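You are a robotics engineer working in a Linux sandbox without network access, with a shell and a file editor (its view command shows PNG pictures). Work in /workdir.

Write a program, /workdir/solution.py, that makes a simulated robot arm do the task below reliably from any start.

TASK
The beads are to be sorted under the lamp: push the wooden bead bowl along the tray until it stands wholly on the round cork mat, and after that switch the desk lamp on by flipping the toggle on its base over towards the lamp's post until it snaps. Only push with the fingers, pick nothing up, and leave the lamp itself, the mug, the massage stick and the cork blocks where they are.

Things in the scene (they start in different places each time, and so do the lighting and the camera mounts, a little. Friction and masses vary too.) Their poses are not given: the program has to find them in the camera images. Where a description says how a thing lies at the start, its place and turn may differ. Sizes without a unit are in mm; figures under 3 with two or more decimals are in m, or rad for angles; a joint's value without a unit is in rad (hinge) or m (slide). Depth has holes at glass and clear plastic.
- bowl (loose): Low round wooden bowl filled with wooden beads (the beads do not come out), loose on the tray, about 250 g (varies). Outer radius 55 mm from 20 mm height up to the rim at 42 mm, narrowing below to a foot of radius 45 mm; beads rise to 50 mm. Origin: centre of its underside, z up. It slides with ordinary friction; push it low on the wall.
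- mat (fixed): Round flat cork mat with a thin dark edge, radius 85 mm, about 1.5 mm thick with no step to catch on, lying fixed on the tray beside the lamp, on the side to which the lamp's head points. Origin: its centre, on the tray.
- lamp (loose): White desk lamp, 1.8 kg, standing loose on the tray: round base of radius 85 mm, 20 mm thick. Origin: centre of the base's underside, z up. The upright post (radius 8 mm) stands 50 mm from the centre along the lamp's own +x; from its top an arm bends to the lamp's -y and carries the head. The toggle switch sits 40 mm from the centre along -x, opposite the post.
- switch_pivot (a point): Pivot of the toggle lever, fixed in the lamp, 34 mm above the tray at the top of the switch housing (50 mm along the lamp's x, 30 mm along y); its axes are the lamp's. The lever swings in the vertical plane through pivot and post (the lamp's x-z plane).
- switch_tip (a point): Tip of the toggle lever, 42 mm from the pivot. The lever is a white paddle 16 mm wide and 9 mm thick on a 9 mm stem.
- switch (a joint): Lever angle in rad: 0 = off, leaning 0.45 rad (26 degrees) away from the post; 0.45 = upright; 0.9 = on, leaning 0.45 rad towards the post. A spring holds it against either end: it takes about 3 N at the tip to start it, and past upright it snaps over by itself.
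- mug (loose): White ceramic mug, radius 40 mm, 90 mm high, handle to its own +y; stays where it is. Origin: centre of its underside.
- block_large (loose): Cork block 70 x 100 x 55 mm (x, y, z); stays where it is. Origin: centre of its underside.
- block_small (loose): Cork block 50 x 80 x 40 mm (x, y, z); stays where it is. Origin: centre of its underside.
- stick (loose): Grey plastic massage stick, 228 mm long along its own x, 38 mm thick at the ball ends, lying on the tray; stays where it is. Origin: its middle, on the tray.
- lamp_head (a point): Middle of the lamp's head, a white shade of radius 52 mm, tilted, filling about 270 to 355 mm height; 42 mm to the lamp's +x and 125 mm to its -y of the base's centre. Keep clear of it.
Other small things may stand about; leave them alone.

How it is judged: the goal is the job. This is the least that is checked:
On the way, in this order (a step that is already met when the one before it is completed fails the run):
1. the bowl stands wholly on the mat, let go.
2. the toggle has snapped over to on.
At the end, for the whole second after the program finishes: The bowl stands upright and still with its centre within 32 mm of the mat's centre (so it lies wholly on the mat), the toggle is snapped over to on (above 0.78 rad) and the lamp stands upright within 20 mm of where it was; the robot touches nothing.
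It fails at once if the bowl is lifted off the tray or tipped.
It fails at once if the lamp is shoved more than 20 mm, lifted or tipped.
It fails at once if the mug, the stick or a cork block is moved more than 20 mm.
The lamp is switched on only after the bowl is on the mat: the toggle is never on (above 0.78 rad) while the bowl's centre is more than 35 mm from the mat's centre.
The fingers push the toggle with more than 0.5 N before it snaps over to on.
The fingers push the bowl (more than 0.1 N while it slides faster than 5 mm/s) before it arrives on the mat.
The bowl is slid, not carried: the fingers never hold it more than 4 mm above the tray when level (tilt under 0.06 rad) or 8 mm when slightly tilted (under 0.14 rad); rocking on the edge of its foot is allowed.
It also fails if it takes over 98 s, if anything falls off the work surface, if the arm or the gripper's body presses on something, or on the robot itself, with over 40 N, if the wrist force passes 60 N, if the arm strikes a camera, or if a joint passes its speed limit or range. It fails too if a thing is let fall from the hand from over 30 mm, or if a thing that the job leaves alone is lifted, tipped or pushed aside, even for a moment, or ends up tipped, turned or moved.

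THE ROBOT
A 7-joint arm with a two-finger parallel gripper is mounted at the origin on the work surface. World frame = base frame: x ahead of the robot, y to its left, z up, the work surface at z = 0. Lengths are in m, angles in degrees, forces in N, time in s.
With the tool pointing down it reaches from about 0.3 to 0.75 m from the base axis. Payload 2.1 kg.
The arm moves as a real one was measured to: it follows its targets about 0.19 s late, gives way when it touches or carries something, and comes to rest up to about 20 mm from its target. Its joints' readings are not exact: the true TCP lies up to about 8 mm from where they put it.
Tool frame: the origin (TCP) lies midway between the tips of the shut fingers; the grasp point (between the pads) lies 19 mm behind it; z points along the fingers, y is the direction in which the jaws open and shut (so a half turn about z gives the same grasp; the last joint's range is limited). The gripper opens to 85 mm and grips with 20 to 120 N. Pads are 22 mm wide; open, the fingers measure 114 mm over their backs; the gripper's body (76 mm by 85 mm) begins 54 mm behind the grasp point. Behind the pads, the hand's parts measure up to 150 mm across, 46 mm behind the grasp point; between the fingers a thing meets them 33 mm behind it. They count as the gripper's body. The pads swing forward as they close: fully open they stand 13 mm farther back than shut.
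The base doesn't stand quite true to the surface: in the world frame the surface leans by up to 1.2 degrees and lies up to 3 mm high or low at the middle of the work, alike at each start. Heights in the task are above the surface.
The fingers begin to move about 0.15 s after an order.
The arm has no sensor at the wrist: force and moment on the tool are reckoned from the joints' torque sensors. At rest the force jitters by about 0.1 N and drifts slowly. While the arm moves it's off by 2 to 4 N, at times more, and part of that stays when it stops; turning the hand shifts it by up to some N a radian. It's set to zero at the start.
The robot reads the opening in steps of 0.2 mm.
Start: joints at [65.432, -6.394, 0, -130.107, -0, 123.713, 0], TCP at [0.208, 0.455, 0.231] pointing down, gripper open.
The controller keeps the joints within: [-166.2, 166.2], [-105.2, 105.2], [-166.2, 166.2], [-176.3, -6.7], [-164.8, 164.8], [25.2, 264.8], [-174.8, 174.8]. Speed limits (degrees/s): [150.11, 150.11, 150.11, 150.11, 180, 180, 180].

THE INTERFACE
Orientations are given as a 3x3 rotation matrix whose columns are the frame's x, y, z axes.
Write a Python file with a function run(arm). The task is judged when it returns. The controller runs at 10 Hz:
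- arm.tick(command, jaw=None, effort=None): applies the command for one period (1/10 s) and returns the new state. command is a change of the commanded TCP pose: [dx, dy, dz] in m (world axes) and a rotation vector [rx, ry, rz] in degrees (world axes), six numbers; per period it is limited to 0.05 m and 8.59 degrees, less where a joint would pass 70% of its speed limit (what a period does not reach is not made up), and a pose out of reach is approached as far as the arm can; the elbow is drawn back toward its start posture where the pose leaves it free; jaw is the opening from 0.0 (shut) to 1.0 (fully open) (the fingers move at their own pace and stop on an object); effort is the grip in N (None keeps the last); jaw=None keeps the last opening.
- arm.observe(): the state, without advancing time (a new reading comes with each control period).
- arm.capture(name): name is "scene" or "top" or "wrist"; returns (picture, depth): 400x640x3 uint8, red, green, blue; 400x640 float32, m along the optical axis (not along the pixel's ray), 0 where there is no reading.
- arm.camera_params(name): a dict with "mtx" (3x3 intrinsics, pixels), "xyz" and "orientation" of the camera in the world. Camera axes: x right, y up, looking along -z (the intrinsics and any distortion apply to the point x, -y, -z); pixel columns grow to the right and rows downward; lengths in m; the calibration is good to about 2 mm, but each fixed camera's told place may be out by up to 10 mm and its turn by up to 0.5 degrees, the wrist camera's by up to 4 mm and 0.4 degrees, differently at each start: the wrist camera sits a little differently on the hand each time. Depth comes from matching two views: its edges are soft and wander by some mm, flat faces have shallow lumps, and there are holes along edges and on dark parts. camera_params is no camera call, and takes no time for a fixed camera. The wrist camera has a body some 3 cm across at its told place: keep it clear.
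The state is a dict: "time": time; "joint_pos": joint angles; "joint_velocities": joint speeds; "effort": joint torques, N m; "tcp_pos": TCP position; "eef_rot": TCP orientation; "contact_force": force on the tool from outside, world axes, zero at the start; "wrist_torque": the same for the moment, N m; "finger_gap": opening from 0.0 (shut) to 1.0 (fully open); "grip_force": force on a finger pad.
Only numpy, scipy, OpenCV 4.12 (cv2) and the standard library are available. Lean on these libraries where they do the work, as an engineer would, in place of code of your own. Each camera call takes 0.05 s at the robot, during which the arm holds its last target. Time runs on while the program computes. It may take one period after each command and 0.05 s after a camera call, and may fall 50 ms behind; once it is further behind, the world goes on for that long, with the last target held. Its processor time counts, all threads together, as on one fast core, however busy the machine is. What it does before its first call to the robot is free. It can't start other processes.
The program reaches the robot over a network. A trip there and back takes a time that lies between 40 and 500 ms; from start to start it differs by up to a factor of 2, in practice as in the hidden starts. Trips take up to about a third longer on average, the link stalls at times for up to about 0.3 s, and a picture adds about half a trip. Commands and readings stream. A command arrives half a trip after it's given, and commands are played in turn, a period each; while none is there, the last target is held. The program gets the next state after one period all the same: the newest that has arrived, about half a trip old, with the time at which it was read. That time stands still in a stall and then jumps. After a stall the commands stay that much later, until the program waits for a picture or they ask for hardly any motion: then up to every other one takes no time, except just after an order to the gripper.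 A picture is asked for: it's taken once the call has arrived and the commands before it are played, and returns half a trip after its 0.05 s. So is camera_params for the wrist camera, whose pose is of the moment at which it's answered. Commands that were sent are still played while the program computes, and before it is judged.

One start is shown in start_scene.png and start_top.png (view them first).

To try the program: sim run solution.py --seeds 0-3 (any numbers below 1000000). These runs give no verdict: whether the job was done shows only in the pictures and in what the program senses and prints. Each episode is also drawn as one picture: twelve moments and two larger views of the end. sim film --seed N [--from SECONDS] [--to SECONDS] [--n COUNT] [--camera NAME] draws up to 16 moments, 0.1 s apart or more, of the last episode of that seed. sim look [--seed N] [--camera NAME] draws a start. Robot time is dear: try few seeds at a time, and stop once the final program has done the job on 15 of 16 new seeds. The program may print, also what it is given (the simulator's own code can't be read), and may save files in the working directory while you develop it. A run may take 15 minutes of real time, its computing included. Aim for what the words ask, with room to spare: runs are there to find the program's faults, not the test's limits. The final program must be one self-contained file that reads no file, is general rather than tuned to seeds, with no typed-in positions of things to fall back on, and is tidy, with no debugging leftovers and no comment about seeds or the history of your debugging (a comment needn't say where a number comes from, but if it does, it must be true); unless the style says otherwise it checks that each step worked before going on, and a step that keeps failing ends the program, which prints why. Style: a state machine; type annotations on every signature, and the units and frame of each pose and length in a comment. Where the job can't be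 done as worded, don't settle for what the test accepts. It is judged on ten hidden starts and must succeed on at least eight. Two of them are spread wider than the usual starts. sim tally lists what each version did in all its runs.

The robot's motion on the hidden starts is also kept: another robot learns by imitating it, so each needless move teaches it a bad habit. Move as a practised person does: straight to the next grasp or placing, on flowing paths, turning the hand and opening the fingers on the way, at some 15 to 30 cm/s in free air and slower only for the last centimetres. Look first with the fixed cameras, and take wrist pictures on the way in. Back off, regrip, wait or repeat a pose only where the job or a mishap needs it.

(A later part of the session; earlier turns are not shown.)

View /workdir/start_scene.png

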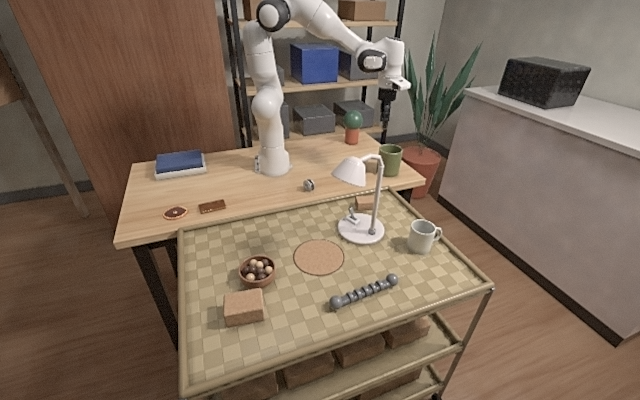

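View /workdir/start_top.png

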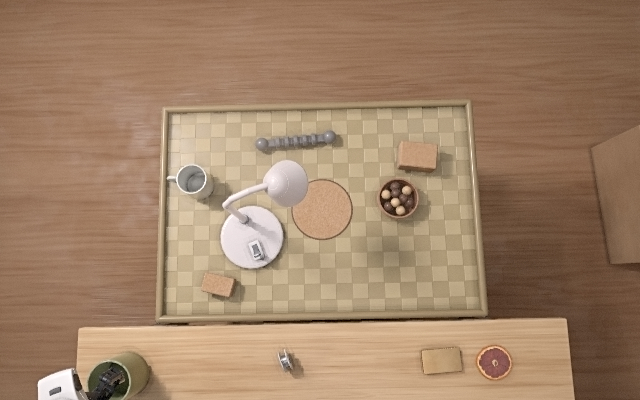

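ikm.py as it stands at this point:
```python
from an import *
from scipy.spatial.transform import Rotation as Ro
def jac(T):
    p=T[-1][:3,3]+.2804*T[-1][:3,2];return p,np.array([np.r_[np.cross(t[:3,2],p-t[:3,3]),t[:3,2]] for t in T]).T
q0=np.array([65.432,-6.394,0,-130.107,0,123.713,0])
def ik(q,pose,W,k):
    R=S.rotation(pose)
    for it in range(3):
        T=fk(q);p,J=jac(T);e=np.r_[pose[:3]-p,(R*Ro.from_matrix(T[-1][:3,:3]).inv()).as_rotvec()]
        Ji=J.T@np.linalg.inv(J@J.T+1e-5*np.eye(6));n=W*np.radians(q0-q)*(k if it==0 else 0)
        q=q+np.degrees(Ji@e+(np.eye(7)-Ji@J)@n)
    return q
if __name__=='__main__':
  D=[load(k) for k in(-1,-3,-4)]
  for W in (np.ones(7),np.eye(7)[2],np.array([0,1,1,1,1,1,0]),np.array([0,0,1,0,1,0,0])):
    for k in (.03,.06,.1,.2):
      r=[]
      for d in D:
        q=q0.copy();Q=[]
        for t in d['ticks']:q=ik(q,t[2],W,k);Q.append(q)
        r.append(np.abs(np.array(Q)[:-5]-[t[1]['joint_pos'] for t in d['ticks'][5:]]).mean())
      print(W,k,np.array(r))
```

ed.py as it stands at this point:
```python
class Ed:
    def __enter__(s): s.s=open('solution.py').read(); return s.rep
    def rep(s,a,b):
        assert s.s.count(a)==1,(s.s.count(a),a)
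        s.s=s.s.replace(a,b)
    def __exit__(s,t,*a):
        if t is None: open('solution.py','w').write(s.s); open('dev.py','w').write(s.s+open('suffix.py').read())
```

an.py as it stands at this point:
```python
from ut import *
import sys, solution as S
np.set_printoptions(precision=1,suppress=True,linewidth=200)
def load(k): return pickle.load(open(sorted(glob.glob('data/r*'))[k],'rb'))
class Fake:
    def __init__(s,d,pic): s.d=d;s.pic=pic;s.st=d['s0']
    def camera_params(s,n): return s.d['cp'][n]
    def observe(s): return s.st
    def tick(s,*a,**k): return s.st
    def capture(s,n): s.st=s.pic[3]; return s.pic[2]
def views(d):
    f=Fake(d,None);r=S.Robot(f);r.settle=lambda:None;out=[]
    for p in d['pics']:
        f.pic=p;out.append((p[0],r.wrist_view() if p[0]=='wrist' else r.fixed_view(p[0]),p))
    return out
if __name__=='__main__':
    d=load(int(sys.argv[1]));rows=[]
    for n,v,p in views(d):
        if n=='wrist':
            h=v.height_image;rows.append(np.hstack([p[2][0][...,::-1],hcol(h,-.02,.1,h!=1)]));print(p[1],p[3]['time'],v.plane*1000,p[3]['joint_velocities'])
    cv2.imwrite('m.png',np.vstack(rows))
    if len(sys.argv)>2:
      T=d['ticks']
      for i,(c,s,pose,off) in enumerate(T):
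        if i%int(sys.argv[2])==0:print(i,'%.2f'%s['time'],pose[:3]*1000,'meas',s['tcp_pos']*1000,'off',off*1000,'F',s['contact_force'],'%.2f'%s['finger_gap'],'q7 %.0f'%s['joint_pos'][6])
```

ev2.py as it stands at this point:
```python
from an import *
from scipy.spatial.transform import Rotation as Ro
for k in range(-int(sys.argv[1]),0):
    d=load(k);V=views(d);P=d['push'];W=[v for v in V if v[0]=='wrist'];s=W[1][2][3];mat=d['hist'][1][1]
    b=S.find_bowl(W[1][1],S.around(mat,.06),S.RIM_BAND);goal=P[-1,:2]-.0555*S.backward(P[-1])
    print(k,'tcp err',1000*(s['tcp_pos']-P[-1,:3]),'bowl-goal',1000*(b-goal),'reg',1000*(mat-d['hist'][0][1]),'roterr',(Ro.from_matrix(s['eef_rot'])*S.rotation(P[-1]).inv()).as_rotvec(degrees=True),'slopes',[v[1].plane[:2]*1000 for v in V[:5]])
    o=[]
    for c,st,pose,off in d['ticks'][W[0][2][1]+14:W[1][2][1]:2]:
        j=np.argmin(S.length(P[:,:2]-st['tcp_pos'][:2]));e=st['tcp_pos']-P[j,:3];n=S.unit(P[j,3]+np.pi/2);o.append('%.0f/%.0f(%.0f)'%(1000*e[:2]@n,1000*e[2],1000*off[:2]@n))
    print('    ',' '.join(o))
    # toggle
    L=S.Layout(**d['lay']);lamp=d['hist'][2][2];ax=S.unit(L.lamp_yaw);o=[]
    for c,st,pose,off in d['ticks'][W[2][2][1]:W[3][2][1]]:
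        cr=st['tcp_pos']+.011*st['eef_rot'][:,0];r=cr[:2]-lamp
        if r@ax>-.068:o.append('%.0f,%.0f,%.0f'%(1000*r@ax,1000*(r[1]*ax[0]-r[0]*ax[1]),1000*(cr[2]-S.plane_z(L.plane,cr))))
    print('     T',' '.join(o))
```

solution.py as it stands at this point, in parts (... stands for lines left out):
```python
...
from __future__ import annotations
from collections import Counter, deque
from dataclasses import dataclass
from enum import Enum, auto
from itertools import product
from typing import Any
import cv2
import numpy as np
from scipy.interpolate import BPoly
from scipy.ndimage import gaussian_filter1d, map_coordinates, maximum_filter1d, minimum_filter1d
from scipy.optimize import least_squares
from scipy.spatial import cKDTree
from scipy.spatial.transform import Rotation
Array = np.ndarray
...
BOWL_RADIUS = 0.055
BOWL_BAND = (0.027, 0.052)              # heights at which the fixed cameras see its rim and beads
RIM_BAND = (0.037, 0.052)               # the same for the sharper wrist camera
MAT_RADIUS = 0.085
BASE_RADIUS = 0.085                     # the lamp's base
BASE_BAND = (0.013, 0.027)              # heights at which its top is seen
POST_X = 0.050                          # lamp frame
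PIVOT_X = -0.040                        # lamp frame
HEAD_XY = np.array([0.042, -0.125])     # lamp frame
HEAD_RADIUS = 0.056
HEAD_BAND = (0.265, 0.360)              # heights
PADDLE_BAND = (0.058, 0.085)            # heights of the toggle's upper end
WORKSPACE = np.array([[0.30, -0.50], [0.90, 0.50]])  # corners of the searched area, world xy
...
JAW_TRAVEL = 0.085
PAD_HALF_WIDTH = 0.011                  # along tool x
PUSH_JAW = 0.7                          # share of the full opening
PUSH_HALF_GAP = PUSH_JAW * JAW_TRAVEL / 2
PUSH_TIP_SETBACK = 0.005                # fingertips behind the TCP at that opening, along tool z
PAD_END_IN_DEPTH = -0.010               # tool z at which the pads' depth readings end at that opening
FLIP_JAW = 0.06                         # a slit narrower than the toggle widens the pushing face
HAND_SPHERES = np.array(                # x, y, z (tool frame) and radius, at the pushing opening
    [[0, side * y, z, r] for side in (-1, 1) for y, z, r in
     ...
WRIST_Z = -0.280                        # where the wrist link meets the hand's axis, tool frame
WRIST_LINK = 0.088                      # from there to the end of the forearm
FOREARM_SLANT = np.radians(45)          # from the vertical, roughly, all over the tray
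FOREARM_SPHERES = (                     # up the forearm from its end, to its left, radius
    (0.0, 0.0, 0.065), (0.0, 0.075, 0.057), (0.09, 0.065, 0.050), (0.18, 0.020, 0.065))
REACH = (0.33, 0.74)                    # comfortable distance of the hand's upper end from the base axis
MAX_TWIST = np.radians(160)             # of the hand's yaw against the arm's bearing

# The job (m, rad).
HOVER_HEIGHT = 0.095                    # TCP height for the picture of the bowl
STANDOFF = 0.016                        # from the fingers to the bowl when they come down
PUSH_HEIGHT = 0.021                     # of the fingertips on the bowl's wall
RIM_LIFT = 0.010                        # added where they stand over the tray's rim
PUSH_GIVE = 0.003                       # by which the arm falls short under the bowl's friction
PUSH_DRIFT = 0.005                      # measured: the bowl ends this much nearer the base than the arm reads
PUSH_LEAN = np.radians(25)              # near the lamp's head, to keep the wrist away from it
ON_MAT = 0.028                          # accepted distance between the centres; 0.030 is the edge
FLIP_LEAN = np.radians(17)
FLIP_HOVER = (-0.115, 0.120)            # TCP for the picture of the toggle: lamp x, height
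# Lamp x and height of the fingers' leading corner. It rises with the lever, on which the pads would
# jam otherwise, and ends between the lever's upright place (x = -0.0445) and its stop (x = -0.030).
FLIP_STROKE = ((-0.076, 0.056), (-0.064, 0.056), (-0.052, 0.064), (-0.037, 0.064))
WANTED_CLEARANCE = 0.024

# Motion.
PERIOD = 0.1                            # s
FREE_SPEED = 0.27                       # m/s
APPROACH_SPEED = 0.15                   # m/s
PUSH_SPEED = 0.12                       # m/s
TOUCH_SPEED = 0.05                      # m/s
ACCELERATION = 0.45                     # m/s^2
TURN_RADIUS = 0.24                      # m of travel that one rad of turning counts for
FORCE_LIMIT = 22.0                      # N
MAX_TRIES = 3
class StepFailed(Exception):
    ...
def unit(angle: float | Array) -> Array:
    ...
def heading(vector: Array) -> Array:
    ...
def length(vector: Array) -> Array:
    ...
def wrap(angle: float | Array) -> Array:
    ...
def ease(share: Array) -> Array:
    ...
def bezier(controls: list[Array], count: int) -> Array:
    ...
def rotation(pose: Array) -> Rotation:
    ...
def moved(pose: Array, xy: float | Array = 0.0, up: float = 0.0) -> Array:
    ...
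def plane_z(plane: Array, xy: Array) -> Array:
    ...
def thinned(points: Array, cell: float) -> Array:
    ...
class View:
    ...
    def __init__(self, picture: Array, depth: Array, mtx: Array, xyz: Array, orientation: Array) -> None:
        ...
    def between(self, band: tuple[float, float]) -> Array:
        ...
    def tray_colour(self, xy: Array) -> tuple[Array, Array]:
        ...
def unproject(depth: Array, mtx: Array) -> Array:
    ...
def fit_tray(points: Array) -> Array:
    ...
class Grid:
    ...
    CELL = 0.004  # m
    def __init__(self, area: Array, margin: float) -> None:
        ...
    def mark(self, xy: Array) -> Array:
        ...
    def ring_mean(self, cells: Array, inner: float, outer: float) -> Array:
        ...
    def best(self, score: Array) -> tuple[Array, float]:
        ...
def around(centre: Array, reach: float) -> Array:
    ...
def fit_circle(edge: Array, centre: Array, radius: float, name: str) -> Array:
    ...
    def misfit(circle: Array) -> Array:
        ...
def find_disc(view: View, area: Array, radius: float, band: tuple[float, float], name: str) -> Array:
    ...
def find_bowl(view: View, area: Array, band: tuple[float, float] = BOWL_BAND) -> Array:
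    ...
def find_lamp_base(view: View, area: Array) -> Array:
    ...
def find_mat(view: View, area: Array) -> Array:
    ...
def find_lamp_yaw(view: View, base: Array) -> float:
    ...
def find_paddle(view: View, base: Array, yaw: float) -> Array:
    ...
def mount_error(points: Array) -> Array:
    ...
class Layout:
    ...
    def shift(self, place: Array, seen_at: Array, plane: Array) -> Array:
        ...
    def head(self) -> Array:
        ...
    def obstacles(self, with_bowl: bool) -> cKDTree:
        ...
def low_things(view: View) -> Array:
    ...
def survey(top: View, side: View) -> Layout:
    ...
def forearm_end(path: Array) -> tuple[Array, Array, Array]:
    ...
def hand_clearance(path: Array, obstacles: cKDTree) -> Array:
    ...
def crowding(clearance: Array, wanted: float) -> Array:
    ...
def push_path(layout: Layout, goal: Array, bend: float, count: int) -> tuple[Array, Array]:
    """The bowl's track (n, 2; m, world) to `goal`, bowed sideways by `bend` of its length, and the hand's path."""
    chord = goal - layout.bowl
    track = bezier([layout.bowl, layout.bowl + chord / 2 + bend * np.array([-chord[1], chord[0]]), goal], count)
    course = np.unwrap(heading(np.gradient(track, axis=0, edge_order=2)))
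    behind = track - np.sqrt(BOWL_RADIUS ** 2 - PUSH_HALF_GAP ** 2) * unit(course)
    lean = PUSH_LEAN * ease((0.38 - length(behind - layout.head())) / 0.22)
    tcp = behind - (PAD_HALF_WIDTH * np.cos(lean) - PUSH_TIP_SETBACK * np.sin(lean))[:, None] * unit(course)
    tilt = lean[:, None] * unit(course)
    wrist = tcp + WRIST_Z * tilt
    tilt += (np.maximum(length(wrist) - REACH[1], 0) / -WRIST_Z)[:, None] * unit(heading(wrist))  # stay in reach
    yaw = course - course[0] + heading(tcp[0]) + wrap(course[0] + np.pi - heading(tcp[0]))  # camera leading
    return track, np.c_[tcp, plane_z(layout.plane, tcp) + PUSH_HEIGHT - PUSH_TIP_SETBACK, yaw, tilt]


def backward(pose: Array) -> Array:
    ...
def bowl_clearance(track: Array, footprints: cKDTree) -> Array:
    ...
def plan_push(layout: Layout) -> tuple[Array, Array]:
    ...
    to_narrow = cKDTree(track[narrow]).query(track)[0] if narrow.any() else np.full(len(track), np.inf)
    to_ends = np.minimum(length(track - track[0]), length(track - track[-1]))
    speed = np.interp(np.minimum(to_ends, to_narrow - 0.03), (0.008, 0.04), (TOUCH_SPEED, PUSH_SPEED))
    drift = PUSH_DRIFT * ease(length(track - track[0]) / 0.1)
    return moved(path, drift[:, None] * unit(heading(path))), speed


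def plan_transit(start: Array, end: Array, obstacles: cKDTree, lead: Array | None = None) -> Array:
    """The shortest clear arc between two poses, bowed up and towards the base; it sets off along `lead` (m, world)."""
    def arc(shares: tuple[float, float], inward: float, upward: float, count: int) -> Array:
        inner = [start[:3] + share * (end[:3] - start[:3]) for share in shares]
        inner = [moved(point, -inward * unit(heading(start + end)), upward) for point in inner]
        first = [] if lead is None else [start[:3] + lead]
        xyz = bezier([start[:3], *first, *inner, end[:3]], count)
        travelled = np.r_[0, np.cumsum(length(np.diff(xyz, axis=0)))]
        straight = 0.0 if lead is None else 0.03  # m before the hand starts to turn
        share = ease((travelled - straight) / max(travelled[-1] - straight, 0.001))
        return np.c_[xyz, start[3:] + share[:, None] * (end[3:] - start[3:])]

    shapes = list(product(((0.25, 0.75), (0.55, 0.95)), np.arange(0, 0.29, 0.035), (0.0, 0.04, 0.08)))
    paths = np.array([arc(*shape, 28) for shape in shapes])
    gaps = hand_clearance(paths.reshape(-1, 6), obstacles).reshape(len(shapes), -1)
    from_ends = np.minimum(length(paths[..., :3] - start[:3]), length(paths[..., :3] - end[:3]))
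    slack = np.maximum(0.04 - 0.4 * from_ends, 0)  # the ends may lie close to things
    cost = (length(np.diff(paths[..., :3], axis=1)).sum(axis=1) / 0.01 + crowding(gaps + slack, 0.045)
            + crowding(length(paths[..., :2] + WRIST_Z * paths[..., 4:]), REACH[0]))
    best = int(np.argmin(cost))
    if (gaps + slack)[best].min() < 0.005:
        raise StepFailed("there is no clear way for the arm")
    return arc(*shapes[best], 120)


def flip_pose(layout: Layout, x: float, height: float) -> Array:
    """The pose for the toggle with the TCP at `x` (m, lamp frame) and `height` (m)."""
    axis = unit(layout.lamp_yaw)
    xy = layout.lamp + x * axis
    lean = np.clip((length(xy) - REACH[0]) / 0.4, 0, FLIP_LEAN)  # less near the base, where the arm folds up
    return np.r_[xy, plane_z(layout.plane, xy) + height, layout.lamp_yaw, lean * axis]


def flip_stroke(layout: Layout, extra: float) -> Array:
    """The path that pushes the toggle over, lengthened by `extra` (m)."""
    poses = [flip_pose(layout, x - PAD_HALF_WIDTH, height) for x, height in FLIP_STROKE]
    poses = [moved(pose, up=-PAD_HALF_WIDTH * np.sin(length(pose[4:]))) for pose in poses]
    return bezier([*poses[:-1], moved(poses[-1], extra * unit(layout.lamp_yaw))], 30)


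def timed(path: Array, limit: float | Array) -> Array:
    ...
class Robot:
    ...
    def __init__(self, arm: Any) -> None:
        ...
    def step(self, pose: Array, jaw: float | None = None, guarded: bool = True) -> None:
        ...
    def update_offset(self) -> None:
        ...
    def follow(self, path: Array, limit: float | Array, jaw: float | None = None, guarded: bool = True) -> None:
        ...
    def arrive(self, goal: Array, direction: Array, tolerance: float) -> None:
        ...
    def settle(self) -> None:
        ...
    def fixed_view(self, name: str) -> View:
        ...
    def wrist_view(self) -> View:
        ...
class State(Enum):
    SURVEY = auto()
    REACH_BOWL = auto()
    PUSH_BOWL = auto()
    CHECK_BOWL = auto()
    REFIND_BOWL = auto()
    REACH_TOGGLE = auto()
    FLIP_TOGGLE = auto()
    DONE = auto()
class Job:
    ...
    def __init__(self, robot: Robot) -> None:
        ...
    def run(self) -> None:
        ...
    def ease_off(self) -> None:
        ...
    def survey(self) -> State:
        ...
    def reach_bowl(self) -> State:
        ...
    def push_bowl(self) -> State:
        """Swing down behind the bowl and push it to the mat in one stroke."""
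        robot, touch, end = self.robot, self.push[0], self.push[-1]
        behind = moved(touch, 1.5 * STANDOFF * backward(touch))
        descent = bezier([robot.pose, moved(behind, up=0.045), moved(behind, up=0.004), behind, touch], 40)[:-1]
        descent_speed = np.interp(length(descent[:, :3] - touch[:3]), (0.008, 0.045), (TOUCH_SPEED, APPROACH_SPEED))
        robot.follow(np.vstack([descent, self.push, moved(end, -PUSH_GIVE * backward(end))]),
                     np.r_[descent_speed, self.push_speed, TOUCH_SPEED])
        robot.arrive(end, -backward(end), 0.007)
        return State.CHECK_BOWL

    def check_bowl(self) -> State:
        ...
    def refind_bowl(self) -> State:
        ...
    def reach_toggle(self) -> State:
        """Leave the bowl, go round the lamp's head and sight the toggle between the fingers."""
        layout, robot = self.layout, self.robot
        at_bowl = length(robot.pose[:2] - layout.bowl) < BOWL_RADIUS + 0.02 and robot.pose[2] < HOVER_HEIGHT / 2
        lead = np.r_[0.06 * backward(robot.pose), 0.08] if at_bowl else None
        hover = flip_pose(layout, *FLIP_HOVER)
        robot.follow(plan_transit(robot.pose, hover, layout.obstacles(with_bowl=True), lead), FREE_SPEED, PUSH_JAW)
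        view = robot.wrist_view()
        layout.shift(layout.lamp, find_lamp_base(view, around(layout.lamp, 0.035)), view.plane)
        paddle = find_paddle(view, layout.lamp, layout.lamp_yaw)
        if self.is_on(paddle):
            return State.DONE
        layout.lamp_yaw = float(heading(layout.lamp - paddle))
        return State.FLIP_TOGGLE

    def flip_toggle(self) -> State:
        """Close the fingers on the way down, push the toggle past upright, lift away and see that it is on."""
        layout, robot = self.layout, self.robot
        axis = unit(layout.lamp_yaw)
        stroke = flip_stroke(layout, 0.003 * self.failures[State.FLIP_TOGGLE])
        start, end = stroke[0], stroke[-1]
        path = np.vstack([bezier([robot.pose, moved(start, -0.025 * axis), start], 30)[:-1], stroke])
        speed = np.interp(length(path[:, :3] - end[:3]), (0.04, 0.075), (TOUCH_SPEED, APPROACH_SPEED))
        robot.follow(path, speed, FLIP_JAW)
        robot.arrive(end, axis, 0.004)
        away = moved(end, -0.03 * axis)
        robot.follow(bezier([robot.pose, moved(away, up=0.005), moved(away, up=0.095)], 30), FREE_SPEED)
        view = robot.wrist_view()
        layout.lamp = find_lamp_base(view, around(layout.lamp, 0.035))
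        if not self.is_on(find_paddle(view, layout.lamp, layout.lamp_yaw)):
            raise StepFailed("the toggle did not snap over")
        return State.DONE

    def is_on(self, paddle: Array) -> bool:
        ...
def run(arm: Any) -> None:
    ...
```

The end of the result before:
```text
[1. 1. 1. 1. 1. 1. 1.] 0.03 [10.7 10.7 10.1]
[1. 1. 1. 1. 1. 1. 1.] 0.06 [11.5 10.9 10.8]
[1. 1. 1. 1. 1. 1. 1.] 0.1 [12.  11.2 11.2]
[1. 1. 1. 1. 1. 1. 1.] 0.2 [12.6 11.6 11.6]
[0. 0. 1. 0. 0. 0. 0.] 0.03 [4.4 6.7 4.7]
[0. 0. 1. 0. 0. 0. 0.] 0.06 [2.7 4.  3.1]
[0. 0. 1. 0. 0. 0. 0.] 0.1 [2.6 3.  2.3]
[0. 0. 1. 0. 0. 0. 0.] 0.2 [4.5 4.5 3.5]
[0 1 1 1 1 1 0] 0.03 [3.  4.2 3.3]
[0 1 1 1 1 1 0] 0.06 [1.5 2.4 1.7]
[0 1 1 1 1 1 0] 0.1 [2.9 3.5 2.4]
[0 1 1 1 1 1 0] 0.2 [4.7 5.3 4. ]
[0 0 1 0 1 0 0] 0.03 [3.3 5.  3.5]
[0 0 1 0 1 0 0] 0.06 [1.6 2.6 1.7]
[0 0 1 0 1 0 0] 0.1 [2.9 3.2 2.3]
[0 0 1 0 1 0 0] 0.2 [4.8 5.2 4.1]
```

```bash
cd /workdir; cat > opt.py <<'E'
from ikm import *
W=np.array([0,1,1,1,1,1,0]);base=S.flip_pose
def mk(dy,lean,div,side):
    def f(L,x,h):
        p=base(L,x,h);p[3]+=np.radians(dy);l=np.clip((S.length(p[:2])-.33)/div,0,np.radians(lean));p[4:]=l*S.unit(L.lamp_yaw)+np.radians(side)*S.unit(L.lamp_yaw-np.pi/2);return p
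    return f
lays=[([.5,.16],2),([.5,.08],-25),([.49,.1],25),([.53,.29],-20),([.53,.22],20),([.6,.1],0),([.69,.3],-20)]
for name,o in dict(A=(0,17,.4,0),C=(0,14,.8,0),C2=(0,14,.8,6),B8=(-90,8,.6,0),B12=(-90,10,.7,0),B0=(-90,0,.4,0)).items():
    S.flip_pose=mk(*o);r=[]
    for lamp,yaw in lays:
        lamp=np.array(lamp);yaw=np.radians(yaw);mat=lamp+.21*S.unit(yaw-np.pi/2);L=S.Layout(np.zeros(3),np.array([.55,-.3]),mat,lamp,yaw,np.array([[.9,.4,.02]]),np.zeros(2))
        push,sp=S.plan_push(L);hv=push[0].copy();hv[2]=.095
        a=S.plan_transit(np.array([.208,.455,.23,1.142,0,0]),hv,L.obstacles(True));L.bowl=mat;h2=S.flip_pose(L,*S.FLIP_HOVER)
        b=S.plan_transit(push[-1],h2,L.obstacles(True),np.r_[.06*S.backward(push[-1]),.08]);f=S.flip_stroke(L,0)
        f1=np.vstack([np.linspace(h2,f[0],10)[:-1],f]);f2=np.linspace(f[-1],S.moved(f[-1],-.03*S.unit(yaw),.095),10)
        q=q0.copy()
        for p in np.vstack([S.timed(a,.27),S.timed(np.linspace(hv,push[0],9),.15),S.timed(push,sp)]):q=ik(q,p,W,.06)
        Q=[];tb=S.timed(b,.27)
        for p in np.vstack([tb,[h2]*3,S.timed(f1,.08),S.timed(f2,.2)]):q=ik(q,p,W,.06);Q.append(q)
        Q=np.array(Q);dq=abs(np.diff(Q,axis=0));ob=L.obstacles(False);hi=S.cKDTree(ob.data[ob.data[:,2]>.1])
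        cl=min((hi.query([(fk(q)[4]@[0,b_,-a_,1])[:3] for a_,b_,r_ in S.FOREARM_SPHERES])[0]-[x[2] for x in S.FOREARM_SPHERES]).min() for q in Q[len(tb)//2:])
        r.append('%3.0f+%3.0f v%3.0f c%2.0f/%3.0f|'%(dq[:len(tb)].sum(),dq[len(tb):].sum(),dq.max()*10,1000*min(.099,S.hand_clearance(np.vstack([f1,f2]),hi).min()),1000*cl))
    print('%3s'%name,' '.join(r))
E
OMP_NUM_THREADS=1 python3 opt.py
```

```text
  A 275+355 v113 c42/ 70| 267+276 v 72 c42/ 66| 273+201 v 55 c42/ 62| 358+161 v116 c42/ 57| 264+254 v 55 c42/ 87| 260+209 v 46 c42/ 97| 227+ 89 v 58 c42/ 92|
  C 248+173 v 46 c25/ 75| 254+167 v 59 c22/ 70| 261+123 v 52 c20/ 59| 324+147 v106 c33/ 53| 232+160 v 46 c34/ 82| 242+168 v 46 c34/ 97| 213+ 89 v 52 c33/ 84|
 C2 250+187 v 48 c40/ 80| 260+160 v 59 c39/ 70| 270+177 v 50 c36/ 65| 322+130 v 97 c49/ 63| 239+187 v 42 c49/100| 247+174 v 47 c49/105| 253+ 94 v 58 c49/ 91|
 B8 284+191 v 63 c34/ 95| 340+196 v 97 c34/ 67| 199+144 v 61 c34/ 71| 367+130 v129 c34/ 43| 207+154 v 50 c34/ 99| 231+130 v 66 c34/ 96| 310+ 83 v103 c34/ 67|
B12 279+202 v 63 c36/ 94| 336+203 v 96 c37/ 69| 197+131 v 61 c37/ 70| 385+139 v134 c37/ 46| 198+159 v 47 c37/ 84| 238+142 v 69 c36/ 98| 317+ 83 v108 c37/ 73|
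 B0 258+140 v 61 c24/ 76| 327+137 v 87 c25/ 51| 191+136 v 58 c25/ 66| 344+110 v 99 c25/ 25| 192+122 v 45 c25/ 90| 210+105 v 55 c24/ 83| 286+ 81 v 88 c25/ 41|
```

```bash
cd /workdir; python3 - <<'E'
from ed import Ed
s=open('solution.py').read()
def between(a,b): i=s.index(a); return s[i:s.index(b,i)]
with Ed() as rep:
    rep("FLIP_LEAN = np.radians(17)\n","FLIP_LEAN = np.radians(14)              # at most, to keep the wrist back from the post\nFLIP_SIDE_LEAN = np.radians(6)          # to keep the wrist away from the head\n")
    rep(between("    lean = np.clip((length(xy)","def flip_stroke"),'''    lean = np.clip((length(xy) - REACH[0]) / 0.8, 0, FLIP_LEAN)  # less near the base, where the wrist is singular
    tilt = lean * axis + FLIP_SIDE_LEAN * unit(layout.lamp_yaw - np.pi / 2)
    return np.r_[xy, plane_z(layout.plane, xy) + height, layout.lamp_yaw, tilt]


''')
    rep("np.sin(length(pose[4:]))","np.sin(pose[4:] @ unit(pose[3]))")
    rep('''        away = moved(end, -0.03 * axis)
        robot.follow(bezier([robot.pose, moved(away, up=0.005), moved(away, up=0.095)], 30), FREE_SPEED)''','''        away = moved(end, -0.035 * axis)
        robot.follow(bezier([robot.pose, moved(away, up=0.005), moved(away, up=0.065)], 30), FREE_SPEED, PUSH_JAW)''')
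    rep('push the toggle past upright, lift away and see that it is on."""','push the toggle past upright, lift away and see between them that it is on."""')
    rep("PUSH_GIVE = 0.003","PUSH_GIVE = 0.005")
    rep("-backward(end), 0.007)","-backward(end), 0.005)")
    rep("# measured: the bowl ends this much nearer the base than the arm reads","# measured: uncorrected, the bowl ends about this much too near the base")
    rep("WANTED_CLEARANCE = 0.024\n","WANTED_CLEARANCE = 0.024                # between the pushed bowl and other things\n")
    rep('''        """Close the fingers on the way down, push the toggle past upright, lift away and see between them that it is on."""''','''        """Close the fingers on the way down, push the toggle past upright, lift off and see that it is on."""''')
E
cat > inject.py <<'E'

_pp=plan_push; _fs=flip_stroke; _n=[0,0]
def plan_push(l):
    _n[0]+=1; p,v=_pp(l)
    return (p[:60],v[:60]) if _n[0]==1 else (p,v)
def flip_stroke(l,e):
    _n[1]+=1
    return _fs(l,-.02 if _n[1]==1 else e)
E
cat dev.py inject.py > mishap.py; sim run dev.py --seeds 23-24 | grep -v "shift\|mount";  sim run mishap.py --seeds 27 | grep -v "shift\|mount"; python3 ev.py 3; python3 ev2.py 3 2>&1| cut -c1-200; python3 an.py -2 >/dev/null
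```

View /workdir/m.png

```text
seed 23: ran (21.32 s, 0.32 s of it while the program computed)
  peaks (forces smoothed over 0.04 s; joint_speed as a share of its limit): {'wrist_N': 4.99, 'joint_speed': 0.39}
  printed:
    the bowl is 4 mm from the mat's centre
    the toggle's end is -19 mm from its pivot towards the post
    the toggle's end is +11 mm from its pivot towards the post
    done: the bowl is on the mat and the lamp is on
seed 24: ran (19.32 s, 0.47 s of it while the program computed)
  peaks (forces smoothed over 0.04 s; joint_speed as a share of its limit): {'wrist_N': 4.57, 'joint_speed': 0.42}
  printed:
    the bowl is 19 mm from the mat's centre
    the toggle's end is -18 mm from its pivot towards the post
    the toggle's end is +12 mm from its pivot towards the post
    done: the bowl is on the mat and the lamp is on
seed 23 drawn, picture: /workdir/pics/film_29_23.png
seed 24 drawn, picture: /workdir/pics/film_29_24.png
2 run
seed 27: ran (32.4 s, 0.52 s of it while the program computed)
  peaks (forces smoothed over 0.04 s; joint_speed as a share of its limit): {'wrist_N': 9.87, 'joint_speed': 0.39}
  printed:
    the bowl is 38 mm from the mat's centre
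    CHECK_BOWL failed: the bowl is not wholly on the mat
    the bowl is 1 mm from the mat's centre
    the toggle's end is -19 mm from its pivot towards the post
    the toggle's end is -18 mm from its pivot towards the post
    FLIP_TOGGLE failed: the toggle did not snap over
    the toggle's end is -18 mm from its pivot towards the post
    the toggle's end is +12 mm from its pivot towards the post
    done: the bowl is on the mat and the lamp is on
seed 27 drawn, picture: /workdir/pics/film_30_27.png
1 run
-3 ['lamp 1.6', 'bowl [ 13.9 -12.9]', 'lamp 2.1', 'bowl [ 10.6 -13.4]'] plan [14.8 -6.4] moves ['(327,158):0.0', '(398,171):0.0', '(221,184):0.0', '(221,242):0.3'] Fmax 6.2 q4 -163 q7 61
-2 ['lamp 3.3', 'bowl [ 3.6 -6.1]', 'lamp 0.5', 'bowl [ 2.8 -6.8]'] plan [4.4 0.4] moves ['(320,126):0.1', '(404,162):0.1', '(193,179):0.0', '(260,246):0.8'] Fmax 8.2 q4 -163 q7 44
-1 ['lamp 1.0', 'bowl [-0.5 -1.7]', 'lamp 1.7', 'bowl [-3.8 -0.1]'] plan [ 5.4 -0.4] moves ['(315,126):0.1', '(411,151):0.1', '(315,172):0.1', '(199,183):0.2'] Fmax 13.3 q4 -166 q7 72
-3 tcp err [0.1 1.3 1.8] bowl-goal [-1.4 -0.8] reg [-2.   4.3] roterr [-0.1  0.7  1.7] slopes [array([-4.7, -5.1]), array([ -2.1, -13.1]), array([-12.6, -21.1]), array([-3. , -9.9]), array([ -6.1, -27
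     -1/-4(1) -1/-4(0) -2/-5(0) -3/-5(-1) -5/-5(-2) -3/-5(-3) -1/-4(-3) 1/-1(-2) 2/3(-1) 1/3(-1) 1/2(-0) 1/1(-0) 0/1(0) 1/1(0) 1/1(1) 1/1(1)
     T -66,-1,59 -61,-0,61 -59,-0,62 -57,-0,62 -53,0,64 -48,0,66 -42,-0,67 -38,-0,66 -36,-0,65 -36,-0,65 -36,0,64 -36,1,64 -38,3,64 -41,6,64 -46,9,66 -52,13,74 -56,15,87 -58,15,103 -59,14,116 -60,13,1
-2 tcp err [-4.3 -3.9  4.1] bowl-goal [-3.9 -7. ] reg [-1.7 -2.7] roterr [0.  0.4 1.5] slopes [array([ 0.1, -7.8]), array([-1. , -6.9]), array([ -6.5, -22.5]), array([  4.6, -17.9]), array([  8.2, -23
     0/1(1) 3/-3(2) 3/-4(3) 3/-4(3) 5/-5(4) 4/-5(6) 2/-5(6) 2/-4(6) 1/-4(6) 1/-4(6) 2/-3(7) 1/-0(7) -1/3(6) -3/5(6) -5/5(6) -5/5(6)
     T -67,-2,58 -62,-1,59 -59,-1,60 -58,-1,61 -55,-1,62 -50,-1,64 -44,-1,66 -40,-1,66 -38,-1,65 -37,-0,64 -36,0,64 -36,0,64 -36,0,64 -37,1,64 -39,3,63 -43,5,64 -48,9,69 -52,11,83 -55,11,99 -56,11,113
-1 tcp err [-18.1 -33.7   0.4] bowl-goal [-17.9 -35.7] reg [-0.6 -0.8] roterr [-0.7  0.6 -2.4] slopes [array([  1. , -15.5]), array([ 1.4, -6.5]), array([  2.6, -11.2]), array([ 10.4, -13.7]), array([
     -9/2(-0) -8/1(0) -5/1(2) -4/1(3) -1/0(4) -0/0(5) 1/-0(5) -1/-0(5)
     T 3,-315,85 3,-315,85 3,-315,85 3,-315,84 3,-315,82 1,-316,78 -1,-318,69 -2,-321,58 -2,-323,44 -2,-323,30 -1,-321,20 -1,-316,13 -1,-311,10 0,-306,10 2,-302,11 3,-299,11 3,-295,12 4,-290,12 5,-284
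```

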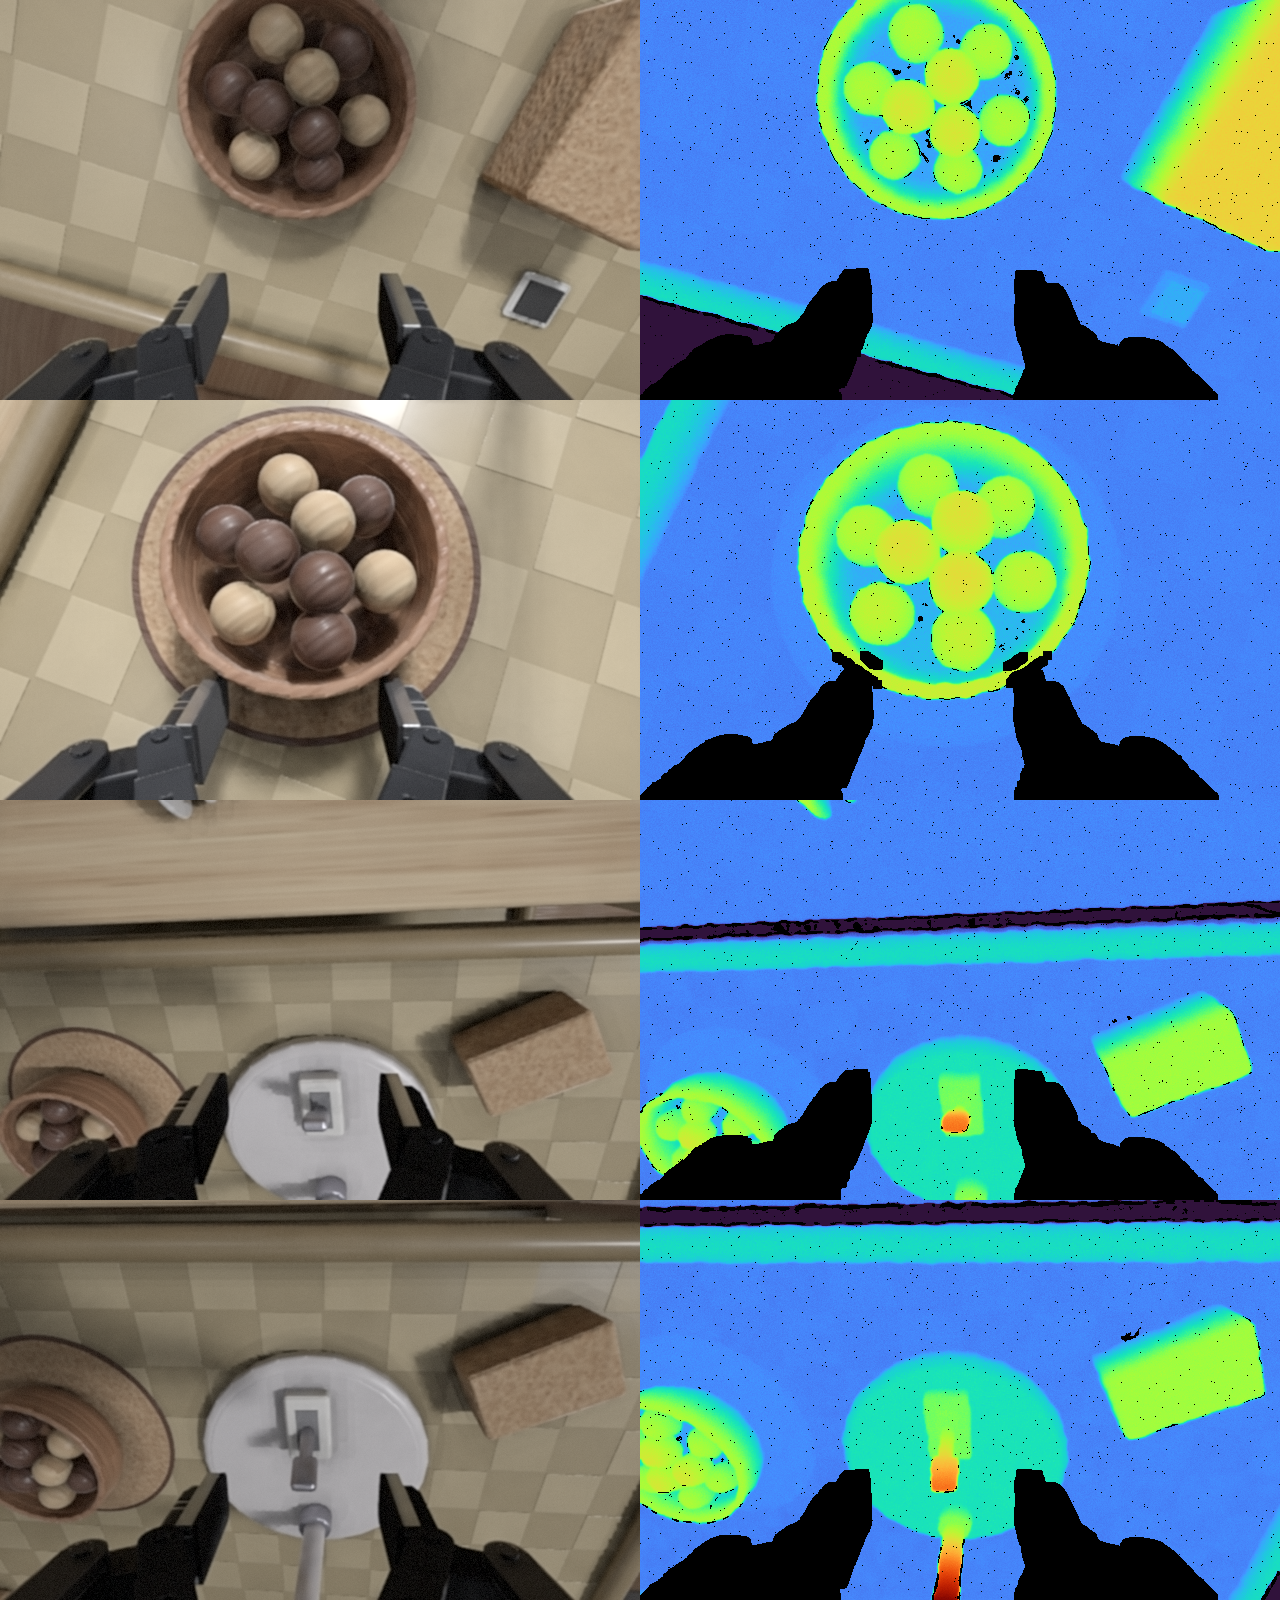

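```bash
cd /workdir; cat > tilt.py <<'E'
from an import *
for k in range(-int(sys.argv[1]),0):
    d=load(k);V=views(d);W=[v for v in V if v[0]=='wrist'];v=W[1][1];s=W[1][2][3]
    c=S.find_bowl(v,S.around(s['tcp_pos'][:2]-.055*s['eef_rot'][:2,0],.04),(.037,.06));r=v.xy-c;m=(abs(S.length(r)-.052)<.003)&(v.height>.03)&(v.height<.065);r=r[m];h=v.height[m];sec=np.floor(S.heading(r)/.2)
    P=np.array([[*r[sec==u].mean(0),np.percentile(h[sec==u],80)] for u in np.unique(sec)]);w=S.least_squares(lambda w:P[:,:2]@w[:2]+w[2]-P[:,2],[0,0,.042],loss='cauchy',f_scale=.0005).x
    o=[];L=S.survey(V[0][1],V[1][1]);pl=d['hist'][0][4];T=d['ticks'][W[0][2][1]+12:W[1][2][1]+6:2]
    for c_,st,pose,off in T:
        R=st['eef_rot'];cr=st['tcp_pos']-.011*R[:,0]-.005*R[:,2];o.append('%.0f(%.0f)'%(1000*(cr[2]-S.plane_z(pl,cr)),1000*off[2]))
    print(k,'tilt %.3f rim %.1f'%(S.length(w[:2]),1000*w[2]),' '.join(o))
E
python3 tilt.py 20
```

```text
-20 tilt 0.022 rim 42.3 24(-1) 20(-2) 20(-2) 19(-3) 18(-3) 18(-4) 18(-5) 19(-5) 19(-6) 19(-7) 19(-8) 20(-9) 20(-9) 21(-10) 23(-10) 25(-10) 26(-10) 26(-10) 26(-9) 26(-9)
-19 tilt 0.003 rim 41.4 29(-3) 28(-4) 27(-5) 27(-5) 26(-6) 26(-6) 25(-5) 25(-4) 25(-3) 24(-2) 23(-2) 23(-2) 23(-1) 22(-1) 21(-1) 20(-2) 20(-3) 20(-4) 20(-5) 20(-6) 21(-6) 21(-7) 22(-7) 23(-7) 24(-8) 30(-8)
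-18 tilt 0.005 rim 41.5 23(-3) 21(-3) 21(-3) 19(-4) 19(-4) 19(-5) 19(-5) 20(-6) 20(-6) 20(-7) 20(-8) 20(-8) 21(-9) 21(-9) 22(-10) 23(-10) 24(-10) 25(-10) 25(-9) 25(-9) 25(-9) 25(-8) 26(-8)
-17 tilt 0.002 rim 41.5 23(-2) 22(-2) 22(-3) 22(-3) 23(-3) 24(-2) 25(-2) 25(-2) 25(-1) 25(-1) 25(-1) 25(-1) 28(-1)
-16 tilt 0.003 rim 41.6 31(-3) 31(-3) 31(-3) 30(-3) 25(-2) 21(-2) 20(-2) 20(-3) 19(-3) 19(-4) 19(-5) 20(-6) 23(-6) 26(-5) 28(-4) 28(-3) 26(-3) 26(-2) 27(-1) 28(-0)
-15 tilt 0.002 rim 41.4 31(-4) 30(-5) 30(-5) 29(-5) 26(-6) 22(-6) 21(-6) 21(-6) 21(-6) 21(-6) 21(-7) 20(-7) 20(-8) 20(-9) 20(-9) 21(-10) 24(-10) 25(-10) 26(-10) 26(-9) 26(-9) 27(-8)
-14 tilt 0.003 rim 41.4 29(-4) 28(-5) 26(-6) 25(-8) 25(-9) 24(-9) 24(-8) 24(-7) 24(-7) 23(-6) 23(-5) 23(-5) 23(-5) 23(-4) 22(-4) 22(-4) 22(-5) 22(-5) 22(-6) 22(-6) 22(-7) 23(-7) 23(-7) 23(-7) 23(-8) 23(-8) 23(-8) 23(-8) 24(-8) 30(-8)
-13 tilt 0.004 rim 41.5 24(-3) 22(-4) 21(-4) 20(-4) 20(-5) 20(-5) 20(-5) 20(-6) 20(-6) 20(-7) 21(-8) 21(-9) 21(-9) 22(-10) 23(-10) 24(-10) 24(-10) 25(-9) 25(-9) 25(-9) 25(-8) 26(-8) 26(-7) 26(-7) 27(-7)
-12 tilt 0.003 rim 41.7 23(-3) 22(-4) 21(-4) 20(-4) 20(-5) 20(-5) 20(-5) 20(-6) 20(-7) 20(-8) 21(-9) 22(-9) 23(-9) 24(-9) 25(-9) 26(-9) 26(-9) 26(-8) 27(-8) 27(-8) 28(-8) 28(-6) 28(-6) 28(-6)
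-11 tilt 0.003 rim 41.5 26(-6) 25(-6) 25(-5) 24(-5) 20(-7) 19(-9) 20(-10) 22(-10) 25(-10) 27(-10) 27(-10) 27(-9) 27(-8) 28(-8)
-10 tilt 0.001 rim 41.8 27(-5) 24(-5) 23(-6) 23(-7) 23(-7) 23(-8) 23(-8) 24(-8) 25(-9) 25(-9) 32(-9)
-9 tilt 0.002 rim 41.5 36(-3) 26(-3) 25(-3) 25(-2) 26(-2) 25(-2) 24(-2) 22(-3) 22(-5) 22(-5) 22(-5) 23(-6) 23(-7) 25(-7)
-8 tilt 0.041 rim 43.1 24(-4) 22(-4) 22(-3) 22(-3) 22(-4) 23(-3) 23(-4) 23(-4) 23(-4) 24(-5) 26(-5) 27(-4) 28(-4) 27(-3) 27(-2) 27(-2)
-7 tilt 0.005 rim 41.7 21(-4) 20(-4) 20(-5) 19(-6) 19(-7) 19(-8) 19(-9) 19(-11) 20(-12) 23(-13) 26(-13) 29(-13) 30(-8) 30(-8) 32(-8)
-6 tilt 0.013 rim 42.0 21(-4) 18(-4) 19(-5) 18(-8) 18(-9) 19(-10) 19(-11) 20(-13) 25(-13) 28(-11) 28(-10) 27(-10) 26(-10) 26(-10) 26(-9) 26(-9) 27(-7) 27(-7) 30(-7)
-5 tilt 0.004 rim 41.8 25(-5) 25(-5) 25(-5) 24(-4) 24(-4) 24(-5) 23(-5) 23(-6) 23(-6) 23(-6) 23(-9) 23(-9) 24(-9)
-4 tilt 0.038 rim 43.1 22(-4) 22(-4) 18(-5) 17(-7) 17(-8) 17(-8) 17(-9) 19(-11) 20(-11) 20(-12) 21(-13) 23(-13) 26(-13) 29(-12) 30(-12) 30(-12) 30(-7) 30(-7) 31(-7)
-3 tilt 0.019 rim 42.3 21(-4) 18(-4) 18(-5) 18(-7) 18(-8) 19(-9) 19(-11) 20(-13) 24(-13) 28(-11) 28(-10) 27(-10) 26(-10) 26(-10) 26(-9) 26(-9) 26(-9) 27(-7) 28(-7) 35(-7)
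-2 tilt 0.062 rim 44.0 22(-4) 22(-4) 18(-5) 17(-7) 17(-8) 17(-8) 17(-9) 19(-10) 20(-11) 20(-12) 21(-13) 22(-13) 25(-13) 28(-12) 30(-12) 31(-12) 30(-12) 29(-8) 29(-8) 32(-8)
-1 tilt 0.006 rim 41.7 24(-4) 24(-4) 24(-4) 24(-4) 24(-4) 25(-4) 25(-4) 25(-4) 26(-4) 26(-3) 26(-3) 28(-3)
```

```bash
cd /workdir; python3 -c "
from an import *
d=load(-1);T=d['ticks'];F=np.array([t[1]['contact_force'] for t in T]);i=S.length(F).argmax();print([p[1] for p in d['pics']])
for j in range(i-4,i+6):print(j,T[j][2][:3]*1000,T[j][1]['tcp_pos']*1000,F[j])
print(d['lay']['lamp']*1000,S.plane_z(d['lay']['plane'],d['lay']['lamp']))
"; python3 - <<'E'
from ed import Ed
s=open('solution.py').read()
def between(a,b): i=s.index(a); return s[i:s.index(b,i)]
with Ed() as rep:
    rep("PUSH_HEIGHT = 0.021                     # of the fingertips on the bowl's wall\nRIM_LIFT = 0.010 ","PUSH_HEIGHT = 0.025                     # of the fingertips' leading corners on the bowl's wall\nRIM_LIFT = 0.007 ")
    rep("PUSH_GIVE =","PUSH_DIP = 0.004                        # at the end, as the slowing arm rises and would rock the bowl\nPUSH_GIVE =")
    rep("    return track, np.c_[tcp, plane_z(layout.plane, tcp) + PUSH_HEIGHT - PUSH_TIP_SETBACK, yaw, tilt]",
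'''    corner = PUSH_HEIGHT - PUSH_DIP * ease(1 - length(track - goal) / 0.05)
    height = corner - PAD_HALF_WIDTH * np.sin(lean) - PUSH_TIP_SETBACK * np.cos(lean)
    return track, np.c_[tcp, plane_z(layout.plane, tcp) + height, yaw, tilt]''')
    rep('''lead: Array | None = None) -> Array:
    """The shortest clear arc between two poses, bowed up and towards the base; it sets off along `lead` (m, world)."""''','''back_off: bool = False) -> Array:
    """The shortest clear arc between two poses, bowed up and towards the base; it may first back off the bowl."""
    lead = [moved(start[:3], 0.035 * backward(start), up) for up in (0.0, 0.11)] if back_off else []
    unturned = 0.03 if back_off else 0.0  # m before the hand starts to turn
''')
    rep('''        first = [] if lead is None else [start[:3] + lead]
        xyz = bezier([start[:3], *first,''','''        xyz = bezier([start[:3], *lead,''')
    rep('''        straight = 0.0 if lead is None else 0.03  # m before the hand starts to turn
        share = ease((travelled - straight) / max(travelled[-1] - straight, 0.001))''','''        share = ease((travelled - unturned) / max(travelled[-1] - unturned, 0.001))''')
    rep('''        lead = np.r_[0.06 * backward(robot.pose), 0.08] if at_bowl else None
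''','')
    rep("with_bowl=True), lead), FREE_SPEED, PUSH_JAW)","with_bowl=True), at_bowl), FREE_SPEED, PUSH_JAW)")
E
sed -i 's/np.r_\[.06\*S.backward(push\[-1\]),.08\]/True/' stress.py off.py; OMP_NUM_THREADS=1 python3 stress.py 1 | grep -v "mat \[[78]"; sim run dev.py --seeds 22-23 | grep -v "shift\|mount\|toggle's"; sim run dev.py --seeds 7 | grep -v "shift\|mount\|toggle's"; python3 tilt.py 3; python3 ev.py 3;python3 ev2.py 3 | grep tcp | cut -c1-80; python3 -c "
from an import *
for k in (-3,-2,-1):
  d=load(k);i=d['pics'][3][1];T=d['ticks'];p0=T[i][1]['tcp_pos'];b=S.unit(T[i][2][3]);print(' '.join('%.0f,%.0f,%.0f'%(1000*(t[1]['tcp_pos']-p0)[:2]@b,1000*(t[1]['tcp_pos']-p0)[:2]@[-b[1],b[0]],1000*(t[1]['tcp_pos']-p0)[2]) for t in T[i:i+16]))"
```

```text
[0, 0, 45, 74, 101, 121, 143, 172, 213, 219, 262, 262, 262]
234 [590.9  70.9  67.4] [566.9  77.2  70.2] [-1.7  1.3  0.7]
235 [595.1  68.6  68.1] [571.   75.3  71.5] [-3.4  0.1  0.6]
236 [599.2  66.4  68.5] [575.4  73.1  72.7] [-4.  -0.6 -1. ]
237 [601.1  65.3  68.5] [580.3  70.7  73.5] [-1.9  0.3  0.3]
238 [601.1  65.3  68.5] [582.9  69.9  73.5] [-11.4   1.2   6.7]
239 [601.1  65.3  68.5] [583.3  69.7  74. ] [-8.8  1.5  5. ]
240 [601.1  65.3  68.5] [583.5  69.6  74.1] [-10.5   1.7   6.1]
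241 [602.4  64.6  68.5] [583.5  69.6  74.1] [-10.    1.3   6.1]
242 [603.7  63.9  68.5] [583.4  69.6  74. ] [-10.2   1.4   5.9]
243 [605.1  63.2  68.5] [583.7  69.5  74.2] [-10.3   1.2   5.7]
[645.3  42.3] 0.007627476939190739
model error [[ 5.8  3.6  9.2]
 [25.7 17.2 19.3]
 [40.6 27.3 23.7]]
q4 -167 -100 q7 54 q6 156 v 0.40 arm 11 [32.1  inf 18.  12.6 39.4] lamp [498.5  98.9] yaw -15 mat [446.1 -98.6] bowl [ 505.1 -248.3]
q4 -153 -89 q7 92 q6 146 v 0.42 arm 19 [ inf  inf 28.7 29.8 48.8] lamp [614.  308.5] yaw -34 mat [501.5 143.3] bowl [ 602.9 -282. ]
q4 -154 -84 q7 77 q6 149 v 0.43 arm 15 [44.8  inf 14.3 15.9 48.7] lamp [606.  196.2] yaw -24 mat [520.4   8.3] bowl [ 627.4 -229. ]
q4 -158 -96 q7 96 q6 172 v 0.32 arm 18 [ inf  inf  inf 39.5 49.8] lamp [568.5  79.4] yaw 29 mat [ 672.2 -111.5] bowl [ 535.4 -341.9]
q4 -152 -72 q7 63 q6 144 v 0.54 arm 20 [51.1  inf 15.3 16.9 49.1] lamp [723.5  48.8] yaw -31 mat [ 616.5 -130.5] bowl [ 655.  -254.8]
q4 -165 -100 q7 76 q6 151 v 0.41 arm 14 [46.   inf 17.4 19.  49.5] lamp [561.4  91.1] yaw -30 mat [456.2 -93.1] bowl [ 515.5 -328. ]
FAIL push there is no clear way to push the bowl onto the mat lamp [574.8 128.8] yaw -33 mat [461.7 -47.9] bowl [ 665.3 -186. ]
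FAIL t1 there is no clear way for the arm lamp [497.   58.9] yaw -12 mat [ 454.2 -149.7] bowl [ 650.  -323.5]
q4 -161 -74 q7 69 q6 151 v 0.45 arm 16 [45.1 55.4 14.2 15.9 48.7] lamp [626.4  83.3] yaw -26 mat [ 534.6 -108.9] bowl [ 632.2 -267.5]
q4 -155 -74 q7 81 q6 153 v 0.45 arm 8 [24.6 17.1 18.  58.1 48.9] lamp [596.3 180.5] yaw -29 mat [487.7 -11.5] bowl [ 634.7 -172.9]
12 of 150
seed 22: ran (21.34 s, 0.38 s of it while the program computed)
  peaks (forces smoothed over 0.04 s; joint_speed as a share of its limit): {'wrist_N': 4.15, 'joint_speed': 0.34}
  printed:
    the bowl is 2 mm from the mat's centre
    done: the bowl is on the mat and the lamp is on
seed 23: ran (21.22 s, 0.27 s of it while the program computed)
  peaks (forces smoothed over 0.04 s; joint_speed as a share of its limit): {'wrist_N': 4.94, 'joint_speed': 0.39}
  printed:
    the bowl is 5 mm from the mat's centre
    done: the bowl is on the mat and the lamp is on
seed 22 drawn, picture: /workdir/pics/film_32_22.png
seed 23 drawn, picture: /workdir/pics/film_32_23.png
2 run
seed 7: ran (22.42 s, 0.42 s of it while the program computed)
  peaks (forces smoothed over 0.04 s; joint_speed as a share of its limit): {'wrist_N': 3.99, 'joint_speed': 0.36}
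  printed:
    the bowl is 15 mm from the mat's centre
    done: the bowl is on the mat and the lamp is on
seed 7 drawn, picture: /workdir/pics/film_33_7.png
1 run
-3 tilt 0.003 rim 41.7 26(-4) 26(-4) 23(-5) 21(-7) 21(-8) 21(-8) 21(-8) 21(-9) 21(-11) 21(-12) 21(-12) 21(-13) 23(-13) 26(-12) 26(-12) 26(-12) 26(-12) 26(-7) 26(-7) 27(-7)
-2 tilt 0.001 rim 41.5 26(-4) 26(-4) 26(-4) 26(-3) 26(-3) 26(-3) 26(-3) 26(-3) 26(-2) 26(-2) 26(-2) 25(-1) 25(-1) 25(-1) 25(-1) 25(-1) 25(-1) 25(3) 25(3) 25(3)
-1 tilt 0.004 rim 41.5 27(-3) 26(-3) 25(-7) 25(-9) 25(-9) 25(-9) 25(-9) 25(-9) 25(-9) 25(-9) 25(-9) 25(-9) 25(-9) 25(-9) 25(-9) 25(-9) 25(-9) 25(-9) 25(-9) 25(-9) 26(-9) 25(-9) 25(-9) 25(-8) 25(-8) 25(-8) 25(-8) 25(-4) 25(-4) 25(-4)
-3 ['lamp 3.2', 'bowl [ 4.3 -5.5]', 'lamp 1.1', 'bowl [ 1.  -6.3]'] plan [4.4 0.4] moves ['(320,126):0.0', '(404,162):0.0', '(193,179):0.0', '(260,246):0.8'] Fmax 8.3 q4 -163 q7 44
-2 ['lamp 2.2', 'bowl [0.1 4.3]', 'lamp 0.7', 'bowl [-1.2  4.3]'] plan [5.4 0. ] moves ['(342,171):0.5', '(206,172):0.0'] Fmax 7.4 q4 -164 q7 72
-1 ['lamp 3.4', 'bowl [ 14.1 -10.5]', 'lamp 1.9', 'bowl [ 11.4 -10. ]'] plan [16.9  1.7] moves ['(197,163):0.1', '(319,165):0.1', '(405,180):0.1', '(219,239):0.6'] Fmax 7.3 q4 -152 q7 64
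-3 tcp err [-4.3 -4.2  5.1] bowl-goal [-3.9 -7.2] reg [-1.7 -2.7] roterr [0.  0.
-2 tcp err [-1.3  3.4  4.1] bowl-goal [-4.6  3. ] reg [1.8 1.2] roterr [-0.5  0.
-1 tcp err [ 0.1 -3.5  4. ] bowl-goal [-1.1 -7.2] reg [2.9 2.2] roterr [0.  0.2 
0,0,0 -0,0,0 0,0,0 0,0,0 0,0,0 1,0,1 2,0,3 7,1,8 10,0,16 10,-2,29 6,-8,42 -6,-18,59 -20,-29,71 -43,-42,87 -63,-51,96 -92,-63,107
0,0,0 -0,-0,0 -0,-0,0 -0,0,0 0,-0,-0 1,0,0 1,0,0 3,2,2 3,3,8 1,2,16 -10,-5,29 -25,-13,40 -41,-23,50 -57,-32,56 -71,-42,59 -83,-51,62
0,0,0 -0,0,0 -0,0,0 -0,0,0 0,0,0 1,0,1 4,2,4 5,2,11 4,0,20 -3,-4,32 -16,-11,42 -34,-19,52 -55,-27,61 -73,-36,65 -87,-44,68 -102,-53,70
```

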